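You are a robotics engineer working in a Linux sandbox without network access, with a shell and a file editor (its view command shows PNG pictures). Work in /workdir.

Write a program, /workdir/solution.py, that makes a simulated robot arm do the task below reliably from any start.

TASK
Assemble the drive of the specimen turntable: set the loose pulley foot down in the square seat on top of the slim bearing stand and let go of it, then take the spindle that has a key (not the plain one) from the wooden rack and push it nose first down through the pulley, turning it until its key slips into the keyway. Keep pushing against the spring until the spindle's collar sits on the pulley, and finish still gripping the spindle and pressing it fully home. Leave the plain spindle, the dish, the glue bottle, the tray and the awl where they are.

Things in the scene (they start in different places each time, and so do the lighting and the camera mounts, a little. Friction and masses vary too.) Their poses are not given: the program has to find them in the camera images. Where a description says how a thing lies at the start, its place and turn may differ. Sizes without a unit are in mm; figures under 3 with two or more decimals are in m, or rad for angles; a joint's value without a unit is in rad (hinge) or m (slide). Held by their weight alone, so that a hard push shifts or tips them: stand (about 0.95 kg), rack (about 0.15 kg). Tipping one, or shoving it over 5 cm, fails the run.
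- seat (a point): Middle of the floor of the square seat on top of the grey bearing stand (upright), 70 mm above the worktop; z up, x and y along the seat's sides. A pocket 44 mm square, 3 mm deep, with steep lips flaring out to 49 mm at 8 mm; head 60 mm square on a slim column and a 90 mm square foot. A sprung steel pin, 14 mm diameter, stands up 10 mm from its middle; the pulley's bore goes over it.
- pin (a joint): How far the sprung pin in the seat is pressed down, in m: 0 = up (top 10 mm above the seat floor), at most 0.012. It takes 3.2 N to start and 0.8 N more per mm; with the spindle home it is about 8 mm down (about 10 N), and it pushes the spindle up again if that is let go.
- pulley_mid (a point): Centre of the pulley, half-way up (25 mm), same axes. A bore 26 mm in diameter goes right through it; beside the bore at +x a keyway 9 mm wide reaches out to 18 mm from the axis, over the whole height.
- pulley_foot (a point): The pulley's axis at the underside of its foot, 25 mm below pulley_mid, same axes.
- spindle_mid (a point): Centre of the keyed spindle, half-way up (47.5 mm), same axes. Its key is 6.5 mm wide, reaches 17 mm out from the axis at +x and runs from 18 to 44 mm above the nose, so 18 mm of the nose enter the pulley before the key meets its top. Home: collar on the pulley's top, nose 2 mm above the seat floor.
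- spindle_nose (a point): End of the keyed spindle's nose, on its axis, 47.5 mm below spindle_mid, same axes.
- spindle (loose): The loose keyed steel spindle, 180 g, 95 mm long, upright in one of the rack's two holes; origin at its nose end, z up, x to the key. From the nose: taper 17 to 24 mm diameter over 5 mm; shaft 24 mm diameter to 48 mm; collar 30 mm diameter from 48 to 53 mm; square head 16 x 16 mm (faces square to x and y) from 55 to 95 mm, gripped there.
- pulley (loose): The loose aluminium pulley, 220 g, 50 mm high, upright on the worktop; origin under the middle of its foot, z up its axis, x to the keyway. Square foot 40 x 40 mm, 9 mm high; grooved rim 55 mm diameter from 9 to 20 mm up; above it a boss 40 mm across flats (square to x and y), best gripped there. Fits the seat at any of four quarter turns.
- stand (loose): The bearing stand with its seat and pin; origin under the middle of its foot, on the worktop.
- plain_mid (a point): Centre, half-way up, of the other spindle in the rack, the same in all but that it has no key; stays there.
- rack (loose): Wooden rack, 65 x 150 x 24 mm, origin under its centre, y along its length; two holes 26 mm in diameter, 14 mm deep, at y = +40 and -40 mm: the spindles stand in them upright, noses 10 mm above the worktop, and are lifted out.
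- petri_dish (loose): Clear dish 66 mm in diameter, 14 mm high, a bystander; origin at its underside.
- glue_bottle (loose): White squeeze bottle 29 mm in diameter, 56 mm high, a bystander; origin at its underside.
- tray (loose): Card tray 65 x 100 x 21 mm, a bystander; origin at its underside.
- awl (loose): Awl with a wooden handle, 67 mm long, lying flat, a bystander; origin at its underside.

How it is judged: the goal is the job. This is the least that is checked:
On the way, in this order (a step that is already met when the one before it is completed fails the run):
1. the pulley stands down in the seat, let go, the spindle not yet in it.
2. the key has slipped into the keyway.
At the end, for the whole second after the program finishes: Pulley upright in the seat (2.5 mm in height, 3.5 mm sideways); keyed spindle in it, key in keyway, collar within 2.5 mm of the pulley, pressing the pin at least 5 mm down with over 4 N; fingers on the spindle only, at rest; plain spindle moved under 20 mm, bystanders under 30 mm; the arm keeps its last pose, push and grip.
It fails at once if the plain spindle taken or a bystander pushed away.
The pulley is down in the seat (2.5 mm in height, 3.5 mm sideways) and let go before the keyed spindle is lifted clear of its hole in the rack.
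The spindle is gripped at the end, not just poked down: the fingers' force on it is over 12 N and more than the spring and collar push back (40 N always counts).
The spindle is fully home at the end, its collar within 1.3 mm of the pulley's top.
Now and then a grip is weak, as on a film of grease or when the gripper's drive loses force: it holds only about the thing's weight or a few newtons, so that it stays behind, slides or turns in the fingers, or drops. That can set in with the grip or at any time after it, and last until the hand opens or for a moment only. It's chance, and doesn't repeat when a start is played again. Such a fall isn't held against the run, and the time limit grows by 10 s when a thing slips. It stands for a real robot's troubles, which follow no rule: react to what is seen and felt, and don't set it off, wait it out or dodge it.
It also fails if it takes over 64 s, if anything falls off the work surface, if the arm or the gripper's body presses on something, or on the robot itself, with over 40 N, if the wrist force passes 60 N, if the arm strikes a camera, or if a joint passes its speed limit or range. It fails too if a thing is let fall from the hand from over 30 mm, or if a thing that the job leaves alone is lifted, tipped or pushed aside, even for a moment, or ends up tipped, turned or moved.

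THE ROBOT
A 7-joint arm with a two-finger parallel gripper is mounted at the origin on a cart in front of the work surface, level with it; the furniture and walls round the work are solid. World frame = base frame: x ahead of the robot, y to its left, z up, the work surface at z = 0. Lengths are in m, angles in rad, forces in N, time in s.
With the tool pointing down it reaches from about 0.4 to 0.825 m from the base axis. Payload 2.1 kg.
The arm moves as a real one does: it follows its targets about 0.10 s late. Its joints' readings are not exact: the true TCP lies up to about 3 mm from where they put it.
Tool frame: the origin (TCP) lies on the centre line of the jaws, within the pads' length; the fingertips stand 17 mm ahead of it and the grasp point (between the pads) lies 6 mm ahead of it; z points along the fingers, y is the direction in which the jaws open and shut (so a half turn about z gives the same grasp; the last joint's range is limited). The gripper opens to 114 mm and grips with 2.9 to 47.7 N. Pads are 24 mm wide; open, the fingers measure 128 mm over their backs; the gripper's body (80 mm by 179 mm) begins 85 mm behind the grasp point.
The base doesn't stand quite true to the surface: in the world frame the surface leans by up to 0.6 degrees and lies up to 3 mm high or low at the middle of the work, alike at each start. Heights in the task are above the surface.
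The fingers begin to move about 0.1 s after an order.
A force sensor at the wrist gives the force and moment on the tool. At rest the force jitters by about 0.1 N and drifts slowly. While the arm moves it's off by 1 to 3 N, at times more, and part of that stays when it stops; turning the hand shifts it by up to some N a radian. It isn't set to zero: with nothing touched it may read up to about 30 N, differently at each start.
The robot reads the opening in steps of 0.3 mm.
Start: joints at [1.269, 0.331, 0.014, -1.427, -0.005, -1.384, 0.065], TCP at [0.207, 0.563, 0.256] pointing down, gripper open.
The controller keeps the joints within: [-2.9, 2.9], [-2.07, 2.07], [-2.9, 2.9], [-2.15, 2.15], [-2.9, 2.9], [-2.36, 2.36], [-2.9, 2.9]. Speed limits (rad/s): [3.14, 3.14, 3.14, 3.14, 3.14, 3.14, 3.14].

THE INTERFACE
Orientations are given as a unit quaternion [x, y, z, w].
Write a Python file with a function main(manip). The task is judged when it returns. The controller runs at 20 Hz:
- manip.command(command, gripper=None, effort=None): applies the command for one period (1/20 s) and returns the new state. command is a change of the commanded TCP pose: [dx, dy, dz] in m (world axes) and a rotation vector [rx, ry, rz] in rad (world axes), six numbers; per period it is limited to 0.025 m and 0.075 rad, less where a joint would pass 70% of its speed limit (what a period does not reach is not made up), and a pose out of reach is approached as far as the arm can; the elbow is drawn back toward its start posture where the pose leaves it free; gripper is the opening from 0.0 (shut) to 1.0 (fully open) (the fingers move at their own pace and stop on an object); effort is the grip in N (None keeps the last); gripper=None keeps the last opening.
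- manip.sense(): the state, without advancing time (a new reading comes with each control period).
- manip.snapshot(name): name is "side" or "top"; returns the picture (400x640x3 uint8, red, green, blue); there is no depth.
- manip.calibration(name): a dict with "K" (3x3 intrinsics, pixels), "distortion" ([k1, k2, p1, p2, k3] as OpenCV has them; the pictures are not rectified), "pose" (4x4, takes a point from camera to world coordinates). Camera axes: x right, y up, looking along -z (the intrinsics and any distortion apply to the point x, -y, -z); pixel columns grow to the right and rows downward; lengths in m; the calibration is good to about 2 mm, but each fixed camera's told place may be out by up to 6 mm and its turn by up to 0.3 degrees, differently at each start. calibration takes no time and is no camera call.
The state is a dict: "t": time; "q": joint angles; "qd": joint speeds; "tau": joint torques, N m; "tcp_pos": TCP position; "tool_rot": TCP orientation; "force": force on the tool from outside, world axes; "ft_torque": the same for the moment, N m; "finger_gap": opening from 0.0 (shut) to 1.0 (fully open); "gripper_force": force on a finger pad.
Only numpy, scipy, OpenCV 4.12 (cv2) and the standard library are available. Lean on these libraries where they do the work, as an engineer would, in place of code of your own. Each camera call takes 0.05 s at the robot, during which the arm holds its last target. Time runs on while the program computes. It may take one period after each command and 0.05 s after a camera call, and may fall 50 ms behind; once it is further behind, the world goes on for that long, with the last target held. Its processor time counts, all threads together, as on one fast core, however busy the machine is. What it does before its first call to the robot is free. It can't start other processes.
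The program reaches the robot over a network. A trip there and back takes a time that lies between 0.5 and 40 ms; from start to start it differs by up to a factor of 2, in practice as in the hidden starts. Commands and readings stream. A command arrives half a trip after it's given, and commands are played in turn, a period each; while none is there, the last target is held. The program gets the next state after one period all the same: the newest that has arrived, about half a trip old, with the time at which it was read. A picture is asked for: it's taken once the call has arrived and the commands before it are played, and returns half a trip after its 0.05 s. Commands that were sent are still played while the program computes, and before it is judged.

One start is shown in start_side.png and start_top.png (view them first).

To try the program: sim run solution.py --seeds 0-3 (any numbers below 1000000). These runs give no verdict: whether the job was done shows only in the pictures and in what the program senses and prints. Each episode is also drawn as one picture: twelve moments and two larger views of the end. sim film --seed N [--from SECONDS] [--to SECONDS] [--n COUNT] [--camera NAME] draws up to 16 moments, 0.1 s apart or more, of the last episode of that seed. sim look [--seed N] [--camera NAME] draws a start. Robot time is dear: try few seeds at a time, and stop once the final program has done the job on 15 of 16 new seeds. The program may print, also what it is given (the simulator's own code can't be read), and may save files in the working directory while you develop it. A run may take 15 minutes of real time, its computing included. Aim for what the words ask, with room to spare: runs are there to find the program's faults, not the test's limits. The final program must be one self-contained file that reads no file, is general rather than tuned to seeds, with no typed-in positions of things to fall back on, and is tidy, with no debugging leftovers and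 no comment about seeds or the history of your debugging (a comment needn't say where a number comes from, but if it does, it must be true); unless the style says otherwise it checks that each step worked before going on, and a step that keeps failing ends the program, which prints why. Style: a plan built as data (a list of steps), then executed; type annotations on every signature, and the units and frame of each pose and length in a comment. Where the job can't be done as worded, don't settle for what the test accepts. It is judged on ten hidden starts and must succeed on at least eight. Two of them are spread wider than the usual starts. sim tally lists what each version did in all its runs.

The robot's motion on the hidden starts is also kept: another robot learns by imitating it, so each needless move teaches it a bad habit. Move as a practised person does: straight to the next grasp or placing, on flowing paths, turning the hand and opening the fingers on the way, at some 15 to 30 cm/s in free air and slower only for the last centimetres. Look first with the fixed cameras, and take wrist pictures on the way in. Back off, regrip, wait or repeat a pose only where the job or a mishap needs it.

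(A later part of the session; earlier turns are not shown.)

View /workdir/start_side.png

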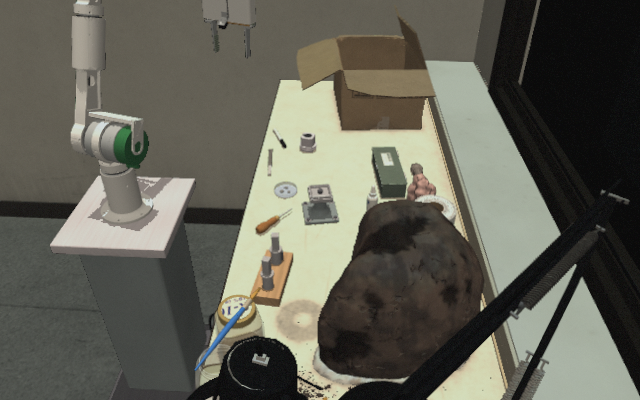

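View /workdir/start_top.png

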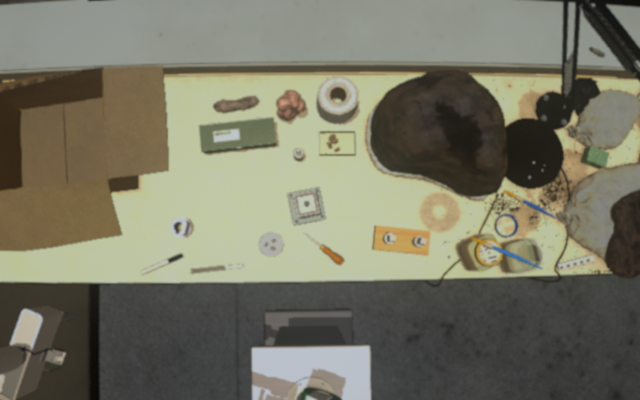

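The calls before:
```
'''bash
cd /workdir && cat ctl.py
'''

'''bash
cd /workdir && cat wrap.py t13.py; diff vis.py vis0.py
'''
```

```text


# ---------------------------------------------------------------- moving the arm

PERIOD = 0.05      # s
GRIP = 46.0        # N
QUARTERS = np.arange(-2, 3) * QUARTER
WRIST_RANGE = 2.5  # rad that the hand's yaw may differ from its bearing from the base


class Mishap(Exception):
    """A step did not work; `resume` names the step to go on from, if there is one."""

    def __init__(self, why: str, resume: str | None = None) -> None:
        super().__init__(why)
        self.resume = resume


def pointing_down(yaw: float) -> Rotation:
    """Tool orientation in the world: fingers down, tool x at `yaw` (rad) from world x."""
    return Rotation.from_euler("xz", [np.pi, yaw])


def ease(u: Array) -> Array:
    """Smooth progress from 0 to 1 for a level move or a turn."""
    u = np.clip(u, 0, 1)
    return u * u * (3 - 2 * u)


def ease_gently(u: Array) -> Array:
    """Minimum-jerk progress from 0 to 1, for leaving or nearing a part."""
    u = np.clip(u, 0, 1)
    return u ** 3 * (10 - 15 * u + 6 * u * u)


def time_share(profile: Callable[[Array], Array], done: float, whole: float) -> float:
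    """The share of a move's time after which `done` of its `whole` length (m) is covered."""
    u = np.linspace(0, 1, 50)
    return float(np.interp(done / max(whole, 1e-6), profile(u), u))


class Arm:
    """Streams TCP goals (world, m; yaw in rad, fingers down) to the robot."""

    def __init__(self, manip: Any) -> None:
        self.manip = manip
        self.state = manip.sense()
        self.goal = self.sent = self.tcp
        self.sent_rotation = self.rotation
        self.yaw = float(np.arctan2(*self.rotation.as_matrix()[1::-1, 0]))
        # The arm settles a little off its commands; the trims (world, m and rad) make up for it.
        self.trim, self.turn_trim = np.zeros(3), np.zeros(3)
        self.force_zero = np.zeros(3)   # N, tool frame
        self.forces: list[Array] = []   # N, tool frame

    @property
    def tcp(self) -> Array:
        return np.array(self.state["tcp_pos"])

    @property
    def rotation(self) -> Rotation:
        return Rotation.from_quat(self.state["tool_rot"])

    @property
    def opening(self) -> float:
        return self.state["finger_gap"] * FULL_OPENING

    @property
    def grips_firmly(self) -> bool:
        return self.state["gripper_force"] > 0.88 * GRIP

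    @property
    def force(self) -> Array:
        """Force on the tool (world, N) since `zero_force`."""
        return self.rotation.apply(np.mean(self.forces[-2:], axis=0) - self.force_zero)

    def zero_force(self) -> None:
        """Let the hand come to rest and take the wrist's reading as zero."""
        self.wait(2)
        self.force_zero = np.mean(self.forces[-3:], axis=0)

    def step(self, goal: Array | None = None, yaw: float | None = None,
             opening: float | None = None, boost: float = 0.0) -> None:
        """Command one period; what is not given stays as it was. `opening` is in m.

        The shoulder and elbow stick as a lift begins, which would swing the hand 4 mm inward:
        `boost` (0 to 1) leads them by that much."""
        self.goal = self.goal if goal is None else np.array(goal)
        self.yaw = self.yaw if yaw is None else yaw
        x, y = self.goal[:2] / np.linalg.norm(self.goal[:2])
        lead, tilt = boost * np.array([[0.0035 * x, 0.0035 * y, 0.004], [0.007 * y, -0.007 * x, 0]])
        move = np.clip(self.goal + self.trim + lead - self.sent, -0.018, 0.018)
        wanted = Rotation.from_rotvec(self.turn_trim + tilt) * pointing_down(self.yaw)
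        swing = (wanted * self.sent_rotation.inv()).as_rotvec()
        swing *= min(1.0, 0.074 / max(np.linalg.norm(swing), 1e-9))
        self.sent, self.sent_rotation = self.sent + move, Rotation.from_rotvec(swing) * self.sent_rotation
        self.state = self.manip.command(np.r_[move, swing],
                                        None if opening is None else opening / FULL_OPENING, GRIP)
        self.forces.append(self.rotation.inv().apply(self.state["force"]))

    def wait(self, periods: int) -> None:
        for _ in range(periods):
            self.step()

    def retrim(self, gain: float) -> None:
        """With the hand at rest in free air: take out a share of its offset from the goal."""
        self.trim += gain * (self.goal - self.tcp)
        self.turn_trim += gain * (pointing_down(self.yaw) * self.rotation.inv()).as_rotvec()

    def glide(self, goal: Array, seconds: float, opening: float | None = None) -> None:
        """Move straight to `goal` (world, m)."""
        start, count = self.goal, round(seconds / PERIOD)
        for share in ease_gently(np.arange(1, count + 1) / count):
            self.step(start + share * (goal - start), opening=opening)

    def travel(self, goal: Array, yaw: float, leave: tuple[float, float], arrive: tuple[float, float],
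               opening: float | None = None, watch: Callable[[], bool] = lambda: False) -> None:
        """Arc up, across and down to `goal` (world, m) and `yaw` (rad).

        `leave` and `arrive` are each a TCP height (world, m) and how far (m) the TCP may stray
        sideways from that end of the path while it is lower. `watch` is called every period; once
        it returns True the hand comes no further down."""
        start, start_yaw = self.goal, self.yaw
        peak = max(start[2], goal[2], leave[0] + 0.008, arrive[0] + 0.008)
        rise, fall = peak - start[2], peak - goal[2]
        across = np.linalg.norm(goal[:2] - start[:2])
        rise_time, fall_time = 0.45 + rise / 0.19, 0.45 + fall / 0.2
        across_time = max(0.3 + across / 0.24, abs(yaw - start_yaw) / 0.95)
        across_start = max(0.0, rise_time * time_share(ease_gently, leave[0] - start[2], rise)
                           - across_time * time_share(ease, leave[1], across))
        fall_start = max(across_start + across_time * time_share(ease, across - arrive[1], across)
                         - fall_time * time_share(ease_gently, peak - arrive[0], fall),
                         across_start + across_time - fall_time, rise_time * 0.8 * (rise > 0))
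        fallen, stay_up = 0.0, False
        for t in np.arange(PERIOD, fall_start + fall_time + PERIOD, PERIOD):
            share = ease((t - across_start) / across_time)
            fallen = fallen if stay_up else fall * ease_gently((t - fall_start) / fall_time)
            z = start[2] + rise * ease_gently(t / rise_time) - fallen
            self.step(np.r_[start[:2] + share * (goal[:2] - start[:2]), z],
                      start_yaw + share * (yaw - start_yaw), opening if share > 0.2 else None,
                      np.interp(t, (0, 0.1, 0.4, 0.8), (0, 1, 0.6, 0)) * (rise > 0.02))
            stay_up = watch() or stay_up

    def feel_down(self, speed: float, push: float, yaw: float | None = None) -> None:
        """One period of sinking at up to `speed` (m/s) to press with `push` (N), giving way sideways."""
        force = self.force
        sideways = np.linalg.norm(force[:2])
        give = force[:2] * max(0.0, 1 - 1.5 / max(sideways, 1e-6)) * 0.0018
        sink = np.clip((push - force[2]) * 0.0012, -0.012, speed)
        if force[2] < push / 2:
            sink = speed
        goal = self.goal + np.r_[np.clip(give, -0.008, 0.008), -sink] * PERIOD
        if force[2] > push:
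            goal[2] = max(goal[2], self.tcp[2] - 0.001)
        self.step(goal, yaw)

    def press(self, push: float, floor: float, speed: Callable[[float], float],
              watch: Callable[[], object] = lambda: None) -> float | None:
        """Sink until stopped with `push` (N); returns how far (m) the hand sank under load.

        Returns None on reaching TCP height `floor` (world, m). `speed` gives m/s for a height."""
        touched, heights = self.tcp[2], []
        for _ in range(200):
            self.feel_down(speed(self.goal[2]), push)
            watch()
            z, load = self.tcp[2], self.force[2]
            if z < floor:
                return None
            touched = touched if load > 2.5 else z
            heights = heights + [z] if load > 0.7 * push else []
            if len(heights) >= 4 and heights[-4] - z < 0.0002:
                return touched - z
        raise Mishap("the hand neither sinks nor meets a firm stop")

    def shut(self) -> None:
        """Close the jaws until they grip firmly, or have stopped without doing so."""
        openings, firm = [], 0
        while firm < 2 and len(openings) < 30 and (len(openings) < 7 or np.ptp(openings[-4:]) > 0.0004):
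            self.step(opening=0.0)
            openings.append(self.opening)
            firm = firm + 1 if self.grips_firmly else 0

    def open_to(self, opening: float, enough: float) -> None:
        """Open the jaws to `opening` (m), returning as soon as they are `enough` (m) apart."""
        for _ in range(25):
            self.step(opening=opening)
            if self.opening > enough:
                return
        raise Mishap("the gripper does not open")


# ---------------------------------------------------------------- the job

@dataclass(frozen=True)
class Part:
    name: str
    width: float    # m across the gripped flats
    opening: float  # m between the jaws when they are open for it
    grasp: float    # m from its base up to the TCP


PULLEY = Part("pulley", 0.040, 0.070, 0.024 + FINGERTIP)
# The fingertips end just over the collar, which stops the spindle if it slides under the push.
SPINDLE = Part("spindle", 0.016, 0.040, 0.057 + FINGERTIP)


class Job:
    """What is known of the scene, and the steps that act on it.

    Points and heights are in the world frame (m), yaws about world z (rad), unless noted."""

    def __init__(self, manip: Any) -> None:
        self.manip = manip
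        self.arm = Arm(manip)
        told = {name: manip.calibration(name) for name in ("top", "side")}
        self.cameras = {name: Camera(*(np.array(told[name][key]) for key in ("K", "distortion", "pose")), blur)
                        for name, blur in (("top", 0.85), ("side", 0.6))}
        self.survey = Survey(list(self.cameras.values()))
        self.part = PULLEY        # the part being handled
        self.base = 0.0           # m: height of its base above the worktop where it stands
        self.held = np.zeros(3)   # m, tool frame: from the TCP to its base
        self.slipped = False      # its grip has been weak since it was last closed

    # ------------------------------------------------------------ seeing and deciding

    def look(self) -> list[View]:
        return [View(camera, self.manip.snapshot(name).astype(np.float32))
                for name, camera in self.cameras.items()]

    def sight_hand(self, views: Sequence[View]) -> None:
        self.survey.add_hand(views, self.arm.tcp, self.arm.rotation, self.arm.opening)

    def note(self, name: str, fits: Sequence[Fit], z: float) -> None:
        """Enter a part seen round height z (m above the worktop) in the survey."""
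        self.survey.add_part(name, fits, z)
        self.survey.adjust()

    def find_parts(self) -> None:
        views = self.look()
        self.stand = find_stand(*views)
        self.rack = find_rack(self.stand)
        pulley = find_pulley(self.stand, [self.stand[0].pose[:2], *rack_holes(self.rack[0].pose)])
        if pulley is None:
            raise Mishap("the pulley is not to be seen", "find the parts")
        self.darkness = pulley[1].ratio("dark", "side")
        self.spindle, self.key_doubts = find_keyed_spindle(self.rack, self.darkness)
        self.survey.add_part("stand", self.stand, 0.05)
        self.survey.add_part("spindle", self.spindle, 0.07)
        self.note("pulley", pulley, 0.04)
        self.room = overhang_room(views[0])
        self.key_yaw = mean_yaw(self.spindle)
        self.choose_pulley_turns(mean_yaw(pulley))

    def strain(self, name: str, yaws: Array) -> Array:
        """Cost of hand yaws at a part: near the last joint's limit, or with the body by the overhang."""
        xy = self.survey.places[name]
        swing = np.abs(yaws - np.arctan2(xy[1], xy[0]))
        body = np.column_stack([np.repeat([-0.024, 0.024], 13), np.tile(np.linspace(-0.09, 0.09, 13), 2)])
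        room = np.array([self.room(place(body, np.r_[xy, yaw])) for yaw in yaws])
        return 100 * (swing > WRIST_RANGE) + np.maximum(swing - 1.5, 0) + 300 * np.maximum(0.03 - room, 0)

    def spindle_turns(self, start: float, keyway_yaw: float) -> tuple[float, float, float]:
        """Cost, and hand yaws to take and to insert the spindle, coming from hand yaw `start`."""
        take = wrap(self.key_yaw, QUARTER) + QUARTERS
        insert = take + wrap(keyway_yaw - self.key_yaw)
        cost = (take - start) ** 2 + (insert - take) ** 2 + self.strain("spindle", take) + self.strain("stand", insert)
        return min(zip(cost, take, insert))

    def choose_pulley_turns(self, keyway_yaw: float) -> None:
        """Pick the quarter turns of the grasp and in the seat that turn the hand least over the job."""
        picks, seats = (wrap(yaw, QUARTER) + QUARTERS for yaw in (keyway_yaw, self.stand[0].pose[2]))
        pick_costs = (picks - self.arm.yaw) ** 2 + self.strain("pulley", picks)
        _, self.pick_yaw, self.place_yaw = min(
            (pick_cost + seat_cost + (seat - pick) ** 2 + self.spindle_turns(seat, keyway_yaw + seat - pick)[0], pick, seat)
            for pick_cost, pick in sorted(zip(pick_costs, picks))[:3]
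            for seat_cost, seat in zip(self.strain("stand", seats), seats) if abs(seat - pick) < np.pi)
        self.keyway_yaw = keyway_yaw + self.place_yaw - self.pick_yaw  # once it is seated

    def tcp_for(self, point: Array, yaw: float) -> Array:
        """The TCP position that puts the held part's base at `point`, with the hand at `yaw`."""
        return point - pointing_down(yaw).apply(self.held)

    def height_for(self, depth: float) -> float:
        """The TCP height with the held spindle's nose `depth` (m) below the pulley's top."""
        return self.bore[2] - depth + self.held[2]

    # ------------------------------------------------------------ handling either part

    def reach(self, yaw: float, leave: tuple[float, float], arrive: tuple[float, float], short: float) -> None:
        """Bring the open jaws round the part, `short` (m) high, then correct by sight of the hand."""
        arm, part = self.arm, self.part
        arm.travel(self.survey.point(part.name, self.base + part.grasp + short), yaw, leave, arrive, part.opening)
        arm.wait(2)
        views = self.look()
        arm.step()
        arm.retrim(1.0 if not self.survey.hands else 0.3)
        self.sight_hand(views)
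        arm.glide(self.survey.point(part.name, self.base + part.grasp), 0.25, part.width + 0.012)

    def grip(self) -> None:
        arm, part = self.arm, self.part
        arm.shut()
        if abs(arm.opening - part.width) > 0.002:
            raise Mishap(f"the jaws shut to {arm.opening * 1000:.0f} mm, not on the {part.name}'s flats",
                         f"look for the {part.name}")
        self.origin, self.slipped = arm.goal, False
        if not arm.grips_firmly:
            raise Mishap(f"the grip on the {part.name} is weak", f"regrip the {part.name}")
        # The jaws centre the part along their own axis, the tool's y.
        self.held = arm.rotation.inv().apply(self.survey.point(part.name, self.base) - arm.tcp) * (1, 0, 1)

    def watch_grip(self) -> bool:
        """Fail if the part has left the fingers; tell whether it may have slid in them."""
        if self.arm.opening < self.part.width - 0.003:
            raise Mishap(f"the {self.part.name} slipped out of the fingers", f"look for the {self.part.name}")
        self.slipped |= not self.arm.grips_firmly
        return self.slipped

    def carry(self, goal: Array, yaw: float, leave: tuple[float, float], arrive: tuple[float, float]) -> None:
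        """Carry the part; if the grip weakens while it is still over its place, put it back."""
        arm = self.arm

        def watch() -> bool:
            if self.watch_grip() and np.linalg.norm(arm.goal[:2] - self.origin[:2]) < 0.004:
                raise Mishap(f"the grip on the {self.part.name} weakened", f"put the {self.part.name} back")
            return self.slipped

        arm.travel(goal, yaw, leave, arrive, watch=watch)

    # ------------------------------------------------------------ the pulley

    def reach_pulley(self) -> None:
        over = self.survey.point("pulley", self.base + PULLEY.grasp + 0.1)[2]
        self.reach(self.pick_yaw, (0.0, 1.0), (over, 0.025), 0.003)

    def carry_pulley(self) -> None:
        goal = self.tcp_for(self.survey.point("stand", SEAT_LIP + 0.004), self.place_yaw)
        self.carry(goal, self.place_yaw, (goal[2] + 0.006, 0.015), (goal[2] + 0.006, 0.008))

    def seat_pulley(self) -> None:
        arm = self.arm
        seated = self.tcp_for(self.survey.point("stand", SEAT_FLOOR), self.place_yaw)[2]
        arm.zero_force()
        if arm.press(5.0, seated - 0.008, lambda z: 0.018, self.watch_grip) is None:
            raise Mishap("the pulley meets no seat", "look for the pulley")
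        print("DBG seat",round((arm.tcp[2]-seated)*1e3,1),arm.force)
        if arm.tcp[2] > seated + 0.0025:
            raise Mishap("the pulley stopped early: it slid in the fingers or is not down", "look for the pulley")
        self.bore = arm.tcp + arm.rotation.apply(self.held) + (0, 0, PULLEY_TOP)
        if self.slipped:
            self.bore[2] = self.survey.point("stand", SEAT_FLOOR + PULLEY_TOP)[2]

    def release_pulley(self) -> None:
        arm = self.arm
        arm.step(np.r_[arm.goal[:2], arm.tcp[2] + 0.0005])
        views = self.look()
        arm.step(opening=PULLEY.opening)
        self.sight_hand(views)
        arm.open_to(PULLEY.opening, PULLEY.width + 0.006)
        self.part, self.base = SPINDLE, RACK_FLOOR

    # ------------------------------------------------------------ the spindle

    def reach_spindle(self) -> None:
        _, take_yaw, self.insert_yaw = self.spindle_turns(self.arm.yaw, self.keyway_yaw)
        over = self.survey.point("spindle", self.base + SPINDLE_TOP + FINGERTIP + 0.006)[2]
        self.reach(take_yaw, (self.bore[2] + FINGERTIP + 0.006, 0.004), (over, 0.003), 0.001)

    def carry_spindle(self) -> None:
        goal = self.tcp_for(self.bore + (0, 0, 0.004), self.insert_yaw)
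        if self.base < SEAT_FLOOR:
            self.carry(goal, self.insert_yaw, (goal[2] - 0.012, 0.008), (goal[2] + 0.006, 0.010))

    def enter_keyway(self) -> None:
        arm = self.arm
        arm.zero_force()
        key_down = self.height_for(KEY_START)
        sank = arm.press(6.0, key_down - 0.009, lambda z: 0.025, self.watch_grip)
        # A spindle that hangs low in the fingers meets the spring early, which then gives way.
        if sank is None or (sank > 0.002 and arm.grips_firmly):
            return
        print("DBG stopped",(arm.tcp[2]-key_down)*1e3,sank,arm.force)
        if arm.tcp[2] > key_down + 0.013 and not self.slipped:
            self.find_bore()
            raise Mishap("the spindle's nose missed the bore", "turn the key into the keyway")
        self.turn_key()

    def turn_key(self) -> None:
        """Turn the spindle, pressing lightly, past each likely place of the keyway until it drops."""
        arm = self.arm
        landed, bearing = arm.tcp[2], np.arctan2(self.bore[1], self.bore[0])
        for doubt in self.key_doubts:
            middle = bearing + wrap(self.insert_yaw - doubt - bearing)
            sweep = np.copysign(np.radians(14), middle - arm.yaw)
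            for yaw in np.clip([middle + sweep, middle - sweep], bearing - 2.7, bearing + 2.7):
                while abs(yaw - arm.yaw) > 1e-6:
                    pace = 0.014 if abs(wrap(arm.yaw - middle, QUARTER)) < 0.3 else 0.045  # rad per period
                    arm.feel_down(0.008, 4.0, arm.yaw + np.clip(yaw - arm.yaw, -pace, pace))
                    self.watch_grip()
                    if arm.tcp[2] < landed - 0.0008:
                        return
        raise Mishap("the key does not find the keyway")

    def press_home(self) -> None:
        arm = self.arm
        home = self.height_for(COLLAR)
        sank = arm.press(17.0, home - 0.010, lambda z: np.interp(z - home, (0.003, 0.012), (0.012, 0.035)),
                         self.watch_grip)
        arm.step(np.r_[arm.goal[:2], arm.tcp[2] - 0.0012])
        arm.wait(3)
        print("DBG home",round((arm.tcp[2]-home)*1e3,1),sank,arm.force,arm.state["gripper_force"])
        if sank is None:
            raise Mishap("the spindle meets no stop")
        if not arm.grips_firmly:
            raise Mishap("the grip on the spindle is weak", "regrip the spindle in the pulley")
        if arm.tcp[2] > home + 0.003 and sank < 0.003:
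            raise Mishap("the spindle stopped short of home", "turn the key into the keyway")

    # ------------------------------------------------------------ after a mishap

    def regrip(self) -> None:
        self.arm.open_to(self.part.width + 0.016, self.part.width + 0.008)
        self.arm.glide(self.origin, 0.2 + 5 * np.linalg.norm(self.origin - self.arm.goal))

    def put_back(self) -> None:
        arm = self.arm
        arm.glide(np.r_[self.origin[:2], arm.tcp[2]], 0.15)
        arm.zero_force()
        arm.press(4.0, self.origin[2] + 0.001,
                  lambda z: np.interp(z - self.origin[2], (0.0, 0.03), (0.025, 0.06)), self.watch_grip)

    def regrip_in_pulley(self) -> None:
        """Let the spring lift the spindle, take a fresh grip on it and note where it now hangs."""
        arm = self.arm
        goal = np.r_[arm.goal[:2], self.bore[2] - PIN_DEPTH + SPINDLE.grasp]
        arm.glide(goal, 0.5)
        arm.open_to(SPINDLE.width + 0.012, SPINDLE.width + 0.006)
        arm.shut()
        self.held[2], self.slipped = arm.tcp[2] - (self.bore[2] - PIN_DEPTH), False
        arm.zero_force()

    def find_bore(self) -> None:
        """With the nose resting on the pulley's top: hop round in widening rings until it sinks."""
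        arm = self.arm
        top = arm.tcp
        for offset in np.vstack([disc(0.009)[::4], disc(0.018)[::2]]):
            arm.glide(np.r_[arm.goal[:2], top[2] + 0.002], 0.2)
            arm.glide(np.r_[top[:2] + offset, top[2] + 0.002], 0.25)
            if arm.press(5.0, top[2] - 0.006, lambda z: 0.015, self.watch_grip) is None:
                self.bore[:2] += arm.tcp[:2] - top[:2]
                return
        raise Mishap("the spindle's nose does not find the bore")

    def stand_back(self) -> list[View]:
        """Let go, take the arm out of both cameras' way, and look."""
        arm = self.arm
        arm.step(arm.tcp)
        arm.open_to(self.part.opening, self.part.width + 0.012)
        bearing = min(np.arctan2(arm.goal[1], arm.goal[0]) + 0.75, 1.15)
        goal = np.r_[0.48 * np.cos(bearing), 0.48 * np.sin(bearing), 0.26]
        arm.travel(goal, np.clip(arm.yaw, bearing - 2.0, bearing + 2.0), (arm.goal[2] + 0.045, 0.004), (0.0, 1.0))
        arm.wait(2)
        return self.look()

    def look_for_pulley(self) -> str:
        views = self.stand_back()
        pulley, self.base = find_pulley_on_stand(views, self.stand), SEAT_FLOOR
        if pulley:
            self.note("pulley", pulley, SEAT_FLOOR + 0.04)
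            above, beside = ((fit.pose - under.pose)[:2] for fit, under in zip(pulley, self.stand))
            # To the side camera a pulley that stands too high seems further off.
            if np.linalg.norm(above) < 0.0038 and np.linalg.norm(beside - above) < 0.004:
                self.bore = self.survey.point("pulley", SEAT_FLOOR + PULLEY_TOP)
                self.keyway_yaw = mean_yaw(pulley)
                self.part, self.base = SPINDLE, RACK_FLOOR
                return "reach for the spindle"
            self.base = SEAT_LIP - 0.002
        else:
            self.stand, self.base = find_stand(*views), 0.0
            pulley = find_pulley(self.stand, [self.stand[0].pose[:2], *rack_holes(self.rack[0].pose)])
            if pulley is None:
                raise Mishap("the pulley has fallen over or is out of sight")
            self.survey.add_part("stand", self.stand, 0.05)
        self.note("pulley", pulley, self.base + 0.04)
        self.choose_pulley_turns(mean_yaw(pulley))
        return "reach for the pulley"

    def look_for_spindle(self) -> None:
        found = find_spindle_again(self.stand_back(), self.rack, self.spindle, self.stand,
                                   self.keyway_yaw, self.darkness)
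        if found is None:
            raise Mishap("the spindle stands neither in the rack nor in the pulley")
        fits, self.base = found
        self.note("spindle", fits, self.base + 0.06)
        # Its key may be hidden now: take the quarter turn nearest to where the key last was.
        last = self.key_yaw if self.base == RACK_FLOOR else self.keyway_yaw
        self.key_yaw = last + wrap(mean_yaw(fits) - last, QUARTER)


# ---------------------------------------------------------------- the plan

@dataclass(frozen=True)
class Step:
    name: str
    action: Callable[[Job], str | None]  # may return the name of the step to go on with
    then: str | None = None              # for a remedy: the step that follows it otherwise


PLAN = [
    Step("find the parts", Job.find_parts),
    Step("reach for the pulley", Job.reach_pulley),
    Step("grip the pulley", Job.grip),
    Step("carry the pulley", Job.carry_pulley),
    Step("seat the pulley", Job.seat_pulley),
    Step("let go of the pulley", Job.release_pulley),
    Step("reach for the spindle", Job.reach_spindle),
    Step("grip the spindle", Job.grip),
    Step("carry the spindle", Job.carry_spindle),
    Step("turn the key into the keyway", Job.enter_keyway),
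    Step("press the spindle home", Job.press_home),
]
REMEDIES = [
    Step("put the pulley back", Job.put_back, "regrip the pulley"),
    Step("regrip the pulley", Job.regrip, "grip the pulley"),
    Step("look for the pulley", Job.look_for_pulley),
    Step("put the spindle back", Job.put_back, "regrip the spindle"),
    Step("regrip the spindle", Job.regrip, "grip the spindle"),
    Step("regrip the spindle in the pulley", Job.regrip_in_pulley, "press the spindle home"),
    Step("look for the spindle", Job.look_for_spindle, "reach for the spindle"),
]
TRIES = 4  # times a step may be begun


def main(manip: Any) -> None:
    job = Job(manip)
    steps = {step.name: step for step in PLAN + REMEDIES}
    following = {step.name: after.name for step, after in zip(PLAN, PLAN[1:])}
    begun: Counter[str] = Counter()
    name = PLAN[0].name
    while name:
        begun[name] += 1
        if begun[name] > TRIES:
            print(f"Giving up: '{name}' was tried {TRIES} times.")
            return
        try:
            name = steps[name].action(job) or steps[name].then or following.get(name)
        except Mishap as mishap:
            print(f"{manip.sense()['t']:.1f} s, {name}: {mishap}.")
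            if mishap.resume is None:
                print("Giving up: there is no remedy for that.")
                return
            name = mishap.resume
    print("Done: the spindle is held fully home.")
```

```text


_main=main
def main(manip):
    import pickle,hashlib
    np.set_printoptions(precision=2,suppress=True,linewidth=160)
    class Rec:
        L=[];P=[];n=None;g=1
        def sense(s): return manip.sense()
        def calibration(s,n): return manip.calibration(n)
        def snapshot(s,n):
            im=manip.snapshot(n);s.P.append((n,manip.sense(),im));return im
        def command(s,c,g=None,e=None):
            if g is not None: s.g=g
            st=manip.sense()
            if DROP and s.n is None and s.g==0 and st['gripper_force']>40 and abs(st['finger_gap']*114-DROP[0])<3: s.n=0
            if s.n is not None:
                s.n+=1;k=DROP[1]+int(name,16)%DROP[2]
                if s.n==k: print('INJECT',k,st['tcp_pos']);g=(DROP[0]+3)/114
                if s.n==k+3: g=0.
            st=manip.command(c,g,e);s.L.append(dict(st,c=np.array(c),g=g));return st
    r=Rec();cal={n:manip.calibration(n) for n in('top','side')}
    name=hashlib.md5(cal['top']['pose'].tobytes()).hexdigest()[:5];print('log',name)
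    try: _main(r)
    finally:
        r.snapshot("top");r.snapshot("side")
        pickle.dump(dict(L=r.L,P=r.P,cal=cal),open(f'logs/r_{name}.pkl','wb'))
        
import stub,build as B,io,contextlib,numpy as np,sys,pickle,re
from multiprocessing import Pool
def one(k):
    o=io.StringIO()
    with contextlib.redirect_stdout(o):
        j=B.Job(stub.M(k))
        try: j.find_parts()
        except B.Mishap as m: return k,'MISHAP',o.getvalue()
    l=[x for x in o.getvalue().split('\n') if 'key' in x][0].split()
    return k,int(l[-2]),int(l[3].strip(',')),int(l[-1]),' '.join(l[2:-2]),o.getvalue().count('pulley'),round(j.darkness,2)
r=Pool(4).map(one,list(range(26))+list(range(100,280)))
print([x for x in r if x[1]=='MISHAP']);r=[x for x in r if x[1]!='MISHAP']
for x in sorted(r,key=lambda x:x[1])[:14]:print(x)
print('median',np.median([x[1] for x in r]),'rel yaw',sorted(x[3] for x in r)[:5],sorted(x[3] for x in r)[-5:],'second search',[x[0] for x in r if x[5]>1])
if len(sys.argv)>2:
    o={x[0]:x for x in pickle.load(open(sys.argv[2],'rb'))};print('changed',[(x[:4],o[x[0]][:4]) for x in r if x[0] in o and (x[2]!=o[x[0]][2] or abs(x[3]-o[x[0]][3])>30)])
pickle.dump(r,open(sys.argv[1],'wb'))
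71c71
<     """Anticlockwise outline (m) of a circle about the origin."""
---
>     """Outline (m) of a circle about the origin."""
77,80c77,79
<     """Anticlockwise outline (m) of a rectangle about the origin, its corners cut by `bevel`."""
<     x, y = dx / 2, dy / 2
<     half = [(x, y - bevel), (x - bevel, y), (bevel - x, y), (-x, y - bevel)] if bevel else [(x, y), (-x, y)]
<     return np.vstack([half, np.negative(half)])
---
>     """Outline (m) of a rectangle about the origin, its corners cut by `bevel`."""
>     corner = np.array([[dx / 2, dy / 2 - bevel], [dx / 2 - bevel, dy / 2]])
>     return np.vstack([corner * sign for sign in ((1, 1), (-1, 1), (-1, -1), (1, -1))])
95,97d93
< Paint = str | dict[str, float]  # the name of a colour, or a weighted sum of such
< 
< 
100,103c96,99
<     """Convex patches in the world (m) as seen from `eye`, painted in turn."""
<     eye: Array              # world, m
<     light: Sequence[float]  # a shadow's shift in world x, y per unit of height
<     patches: list[tuple[Array, Paint, tuple[int, ...]]] = field(default_factory=list)
---
>     """Convex patches in the world (m), painted in turn, each with the name of its colour."""
>     light: Sequence[float] = (0.0, 0.0)  # a shadow's shift in world x, y per unit of height
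>     tints: dict[str, tuple[str, float]] = field(default_factory=dict)  # paint: other paint, fraction
>     patches: list[tuple[Array, str, tuple[int, ...]]] = field(default_factory=list)
105c101
<     def patch(self, points: Array, paint: Paint, within: tuple[int, ...] = ()) -> int:
---
>     def patch(self, points: Array, paint: str, within: tuple[int, ...] = ()) -> int:
109a106,109
>     def tint_key(self, tint: float) -> None:
>         """Tie the dark key's colour to that of the bright steel round it."""
>         self.tints = {"key": ("side", tint), "key top": ("side", 0.9)}
> 
114c114
<     def prism(self, outline: Array, z0: float, z1: float, side: Paint, top: Paint) -> int:
---
>     def prism(self, outline: Array, z0: float, z1: float, side: str, top: str) -> int:
119,129d118
<     def metal(self, outline: Array, z0: float, z1: float, tint: float = 1.0) -> int:
<         """A prism of metal, `tint` times as bright as steel, its sides lit as they face the lamp."""
<         self.patch(np.vstack([at(outline, z0), at(outline, z1)]), {"side": tint})
<         edges = np.roll(outline, -1, axis=0) - outline
<         normals = edges[:, ::-1] * (1, -1) / np.linalg.norm(edges, axis=1, keepdims=True)
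<         lit = -normals @ self.light / np.hypot(1, np.linalg.norm(self.light))
<         for i in np.flatnonzero((lit > 0.08) & (((self.eye[:2] - outline) * normals).sum(1) > 0.05)):
<             ends = np.array([outline[i], outline[i] + edges[i]])
<             self.patch(np.vstack([at(ends, z0), at(ends, z1)]), {"side": tint, "lamp": tint * lit[i]})
<         return self.patch(at(outline, z1), {"top": tint})
< 
139c128
< def draw_stand(d: Drawing, pose: Array) -> None:
---
> def draw_stand(d: Drawing, pose: Array, eye: Array) -> None:
147c136
<     for corner in box(0.072, 0.072):
---
>     for corner in box(0.072, 0.072)[::2]:
157c146
< def draw_pulley(d: Drawing, pose: Array, z: float = 0.0) -> None:
---
> def draw_pulley(d: Drawing, pose: Array, eye: Array, z: float = 0.0) -> None:
166c155
<     d.metal(*boss)
---
>     d.prism(*boss, "side", "top")
181,182c170,171
< def draw_spindle(d: Drawing, pose: Array, z: float, key_tint: float | None = None) -> None:
<     """A spindle at world pose x, y (m), yaw (rad), its nose at height z (m); plain if no `key_tint`."""
---
> def draw_spindle(d: Drawing, pose: Array, eye: Array, keyed: bool, z: float) -> None:
>     """A spindle at pose x, y (m), yaw (rad), nose at height z (m), seen from `eye` (world, m)."""
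185,191c174,180
<     key_in_front = turn(pose[2])[:, 0] @ (d.eye[:2] - pose[:2]) > 0
<     if key_tint and not key_in_front:
<         d.metal(*key, key_tint)
<     d.metal(*shaft)
<     if key_tint and key_in_front:
<         d.metal(*key, key_tint)
<     top = d.metal(*collar)
---
>     key_in_front = turn(pose[2])[:, 0] @ (eye[:2] - pose[:2]) > 0
>     if keyed and not key_in_front:
>         d.prism(*key, "key", "key top")
>     d.prism(*shaft, "side", "side")
>     if keyed and key_in_front:
>         d.prism(*key, "key", "key top")
>     top = d.prism(*collar, "side", "top")
193c182
<     d.metal(*head)
---
>     d.prism(*head, "side", "top")
201,203c190,192
< def draw_rack(d: Drawing, pose: Array, spindles: Array | None = None,
<               key_tints: Sequence[float | None] = (None, None)) -> None:
<     """The rack and its spindles (n x 3); poses are x, y (m), yaw (rad) in the world."""
---
> def draw_rack(d: Drawing, pose: Array, eye: Array, spindles: Array | None = None,
>               keyed: int | None = None) -> None:
>     """The rack and its spindles (2 x 3); poses are x, y (m), yaw (rad) in the world."""
211,212c200,201
<     for i in np.argsort(-np.linalg.norm(spindles[:, :2] - d.eye[:2], axis=1)):
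<         draw_spindle(d, spindles[i], RACK_FLOOR, key_tints[i])
---
>     for i in np.argsort(-np.linalg.norm(spindles[:, :2] - eye[:2], axis=1)):
>         draw_spindle(d, spindles[i], eye, i == keyed, RACK_FLOOR)
217c206
< Painter = Callable[[Drawing, Array], None]  # draws a part at a world pose: x, y (m), yaw (rad)
---
> Painter = Callable[[Drawing, Array, Array], None]
244,245c233,234
<         for name, weight in ({paint: 1.0} if isinstance(paint, str) else paint).items():
<             shares.setdefault(name, np.zeros(256, np.uint8))[number] = 255 * weight
---
>         paint, tint = drawing.tints.get(paint, (paint, 1.0))
>         shares.setdefault(paint, np.zeros(256, np.uint8))[number] = 255 * tint
313,314c302,303
<     drawing = Drawing(view.camera.eye, light)
<     painter(drawing, pose)
---
>     drawing = Drawing(light)
>     painter(drawing, pose, view.camera.eye)
522c511
< def spindle_fit(rack: Fit, spindles: Array, hole: int, key_tint: float | None) -> Fit:
---
> def spindle_fit(rack: Fit, spindles: Array, hole: int, keyed: bool, tint: float) -> Fit:
524c513
<     def among_the_rest(d: Drawing, pose: Array) -> None:
---
>     def among_the_rest(d: Drawing, pose: Array, eye: Array) -> None:
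527c516,517
<         draw_rack(d, rack.pose, poses, [key_tint if i == hole else None for i in range(2)])
---
>         d.tint_key(tint)
>         draw_rack(d, rack.pose, eye, poses, hole if keyed else None)
529,530c519,520
<     def alone(d: Drawing, pose: Array) -> None:
<         draw_spindle(d, pose, RACK_FLOOR)
---
>     def alone(d: Drawing, pose: Array, eye: Array) -> None:
>         draw_spindle(d, pose, eye, False, RACK_FLOOR)
548c538
<         return [spindle_fit(fit, both, hole, tint if keyed else None) for fit, both, tint in zip(rack, poses, tints)]
---
>         return [spindle_fit(fit, both, hole, keyed, tint) for fit, both, tint in zip(rack, poses, tints)]
606c596
<     drawing = Drawing(fit.view.camera.eye, fit.light)
---
>     drawing = Drawing(fit.light)
611c601
< def draw_assembly(d: Drawing, stand: Array, pulley: Array) -> None:
---
> def draw_assembly(d: Drawing, stand: Array, pulley: Array, eye: Array) -> None:
613,614c603,604
<     draw_stand(d, stand)
<     draw_pulley(d, pulley, SEAT_FLOOR)
---
>     draw_stand(d, stand, eye)
>     draw_pulley(d, pulley, eye, SEAT_FLOOR)
620,621c610,611
<         return Fit(view, lambda d, pose: draw_assembly(d, under.pose, pose), under.pose.copy(),
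<                    under.light, outline=lambda d, pose: draw_pulley(d, pose, SEAT_FLOOR))
---
>         return Fit(view, lambda d, pose, eye: draw_assembly(d, under.pose, pose, eye), under.pose.copy(),
>                    under.light, outline=lambda d, pose, eye: draw_pulley(d, pose, eye, SEAT_FLOOR))
629c619
<     seen = presence(fits[1], lambda d: draw_stand(d, stand[1].pose))
---
>     seen = presence(fits[1], lambda d: draw_stand(d, stand[1].pose, views[1].camera.eye))
637c627,628
<     def painter(d: Drawing, pose: Array) -> None:
---
>     def painter(d: Drawing, pose: Array, eye: Array) -> None:
>         d.tint_key(tint)
639c630
<         draw_spindle(d, pose, z, tint)
---
>         draw_spindle(d, pose, eye, True, z)
642c633
<                outline=lambda d, pose: draw_spindle(d, pose, z))
---
>                outline=lambda d, pose, eye: draw_spindle(d, pose, eye, False, z))
653c644
<         return lambda d: draw_rack(d, rack[i].pose, plain[None])
---
>         return lambda d: draw_rack(d, rack[i].pose, views[i].camera.eye, plain[None])
657c648
<         return lambda d: draw_assembly(d, stand[i].pose, pulley)
---
>         return lambda d: draw_assembly(d, stand[i].pose, pulley, views[i].camera.eye)
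```

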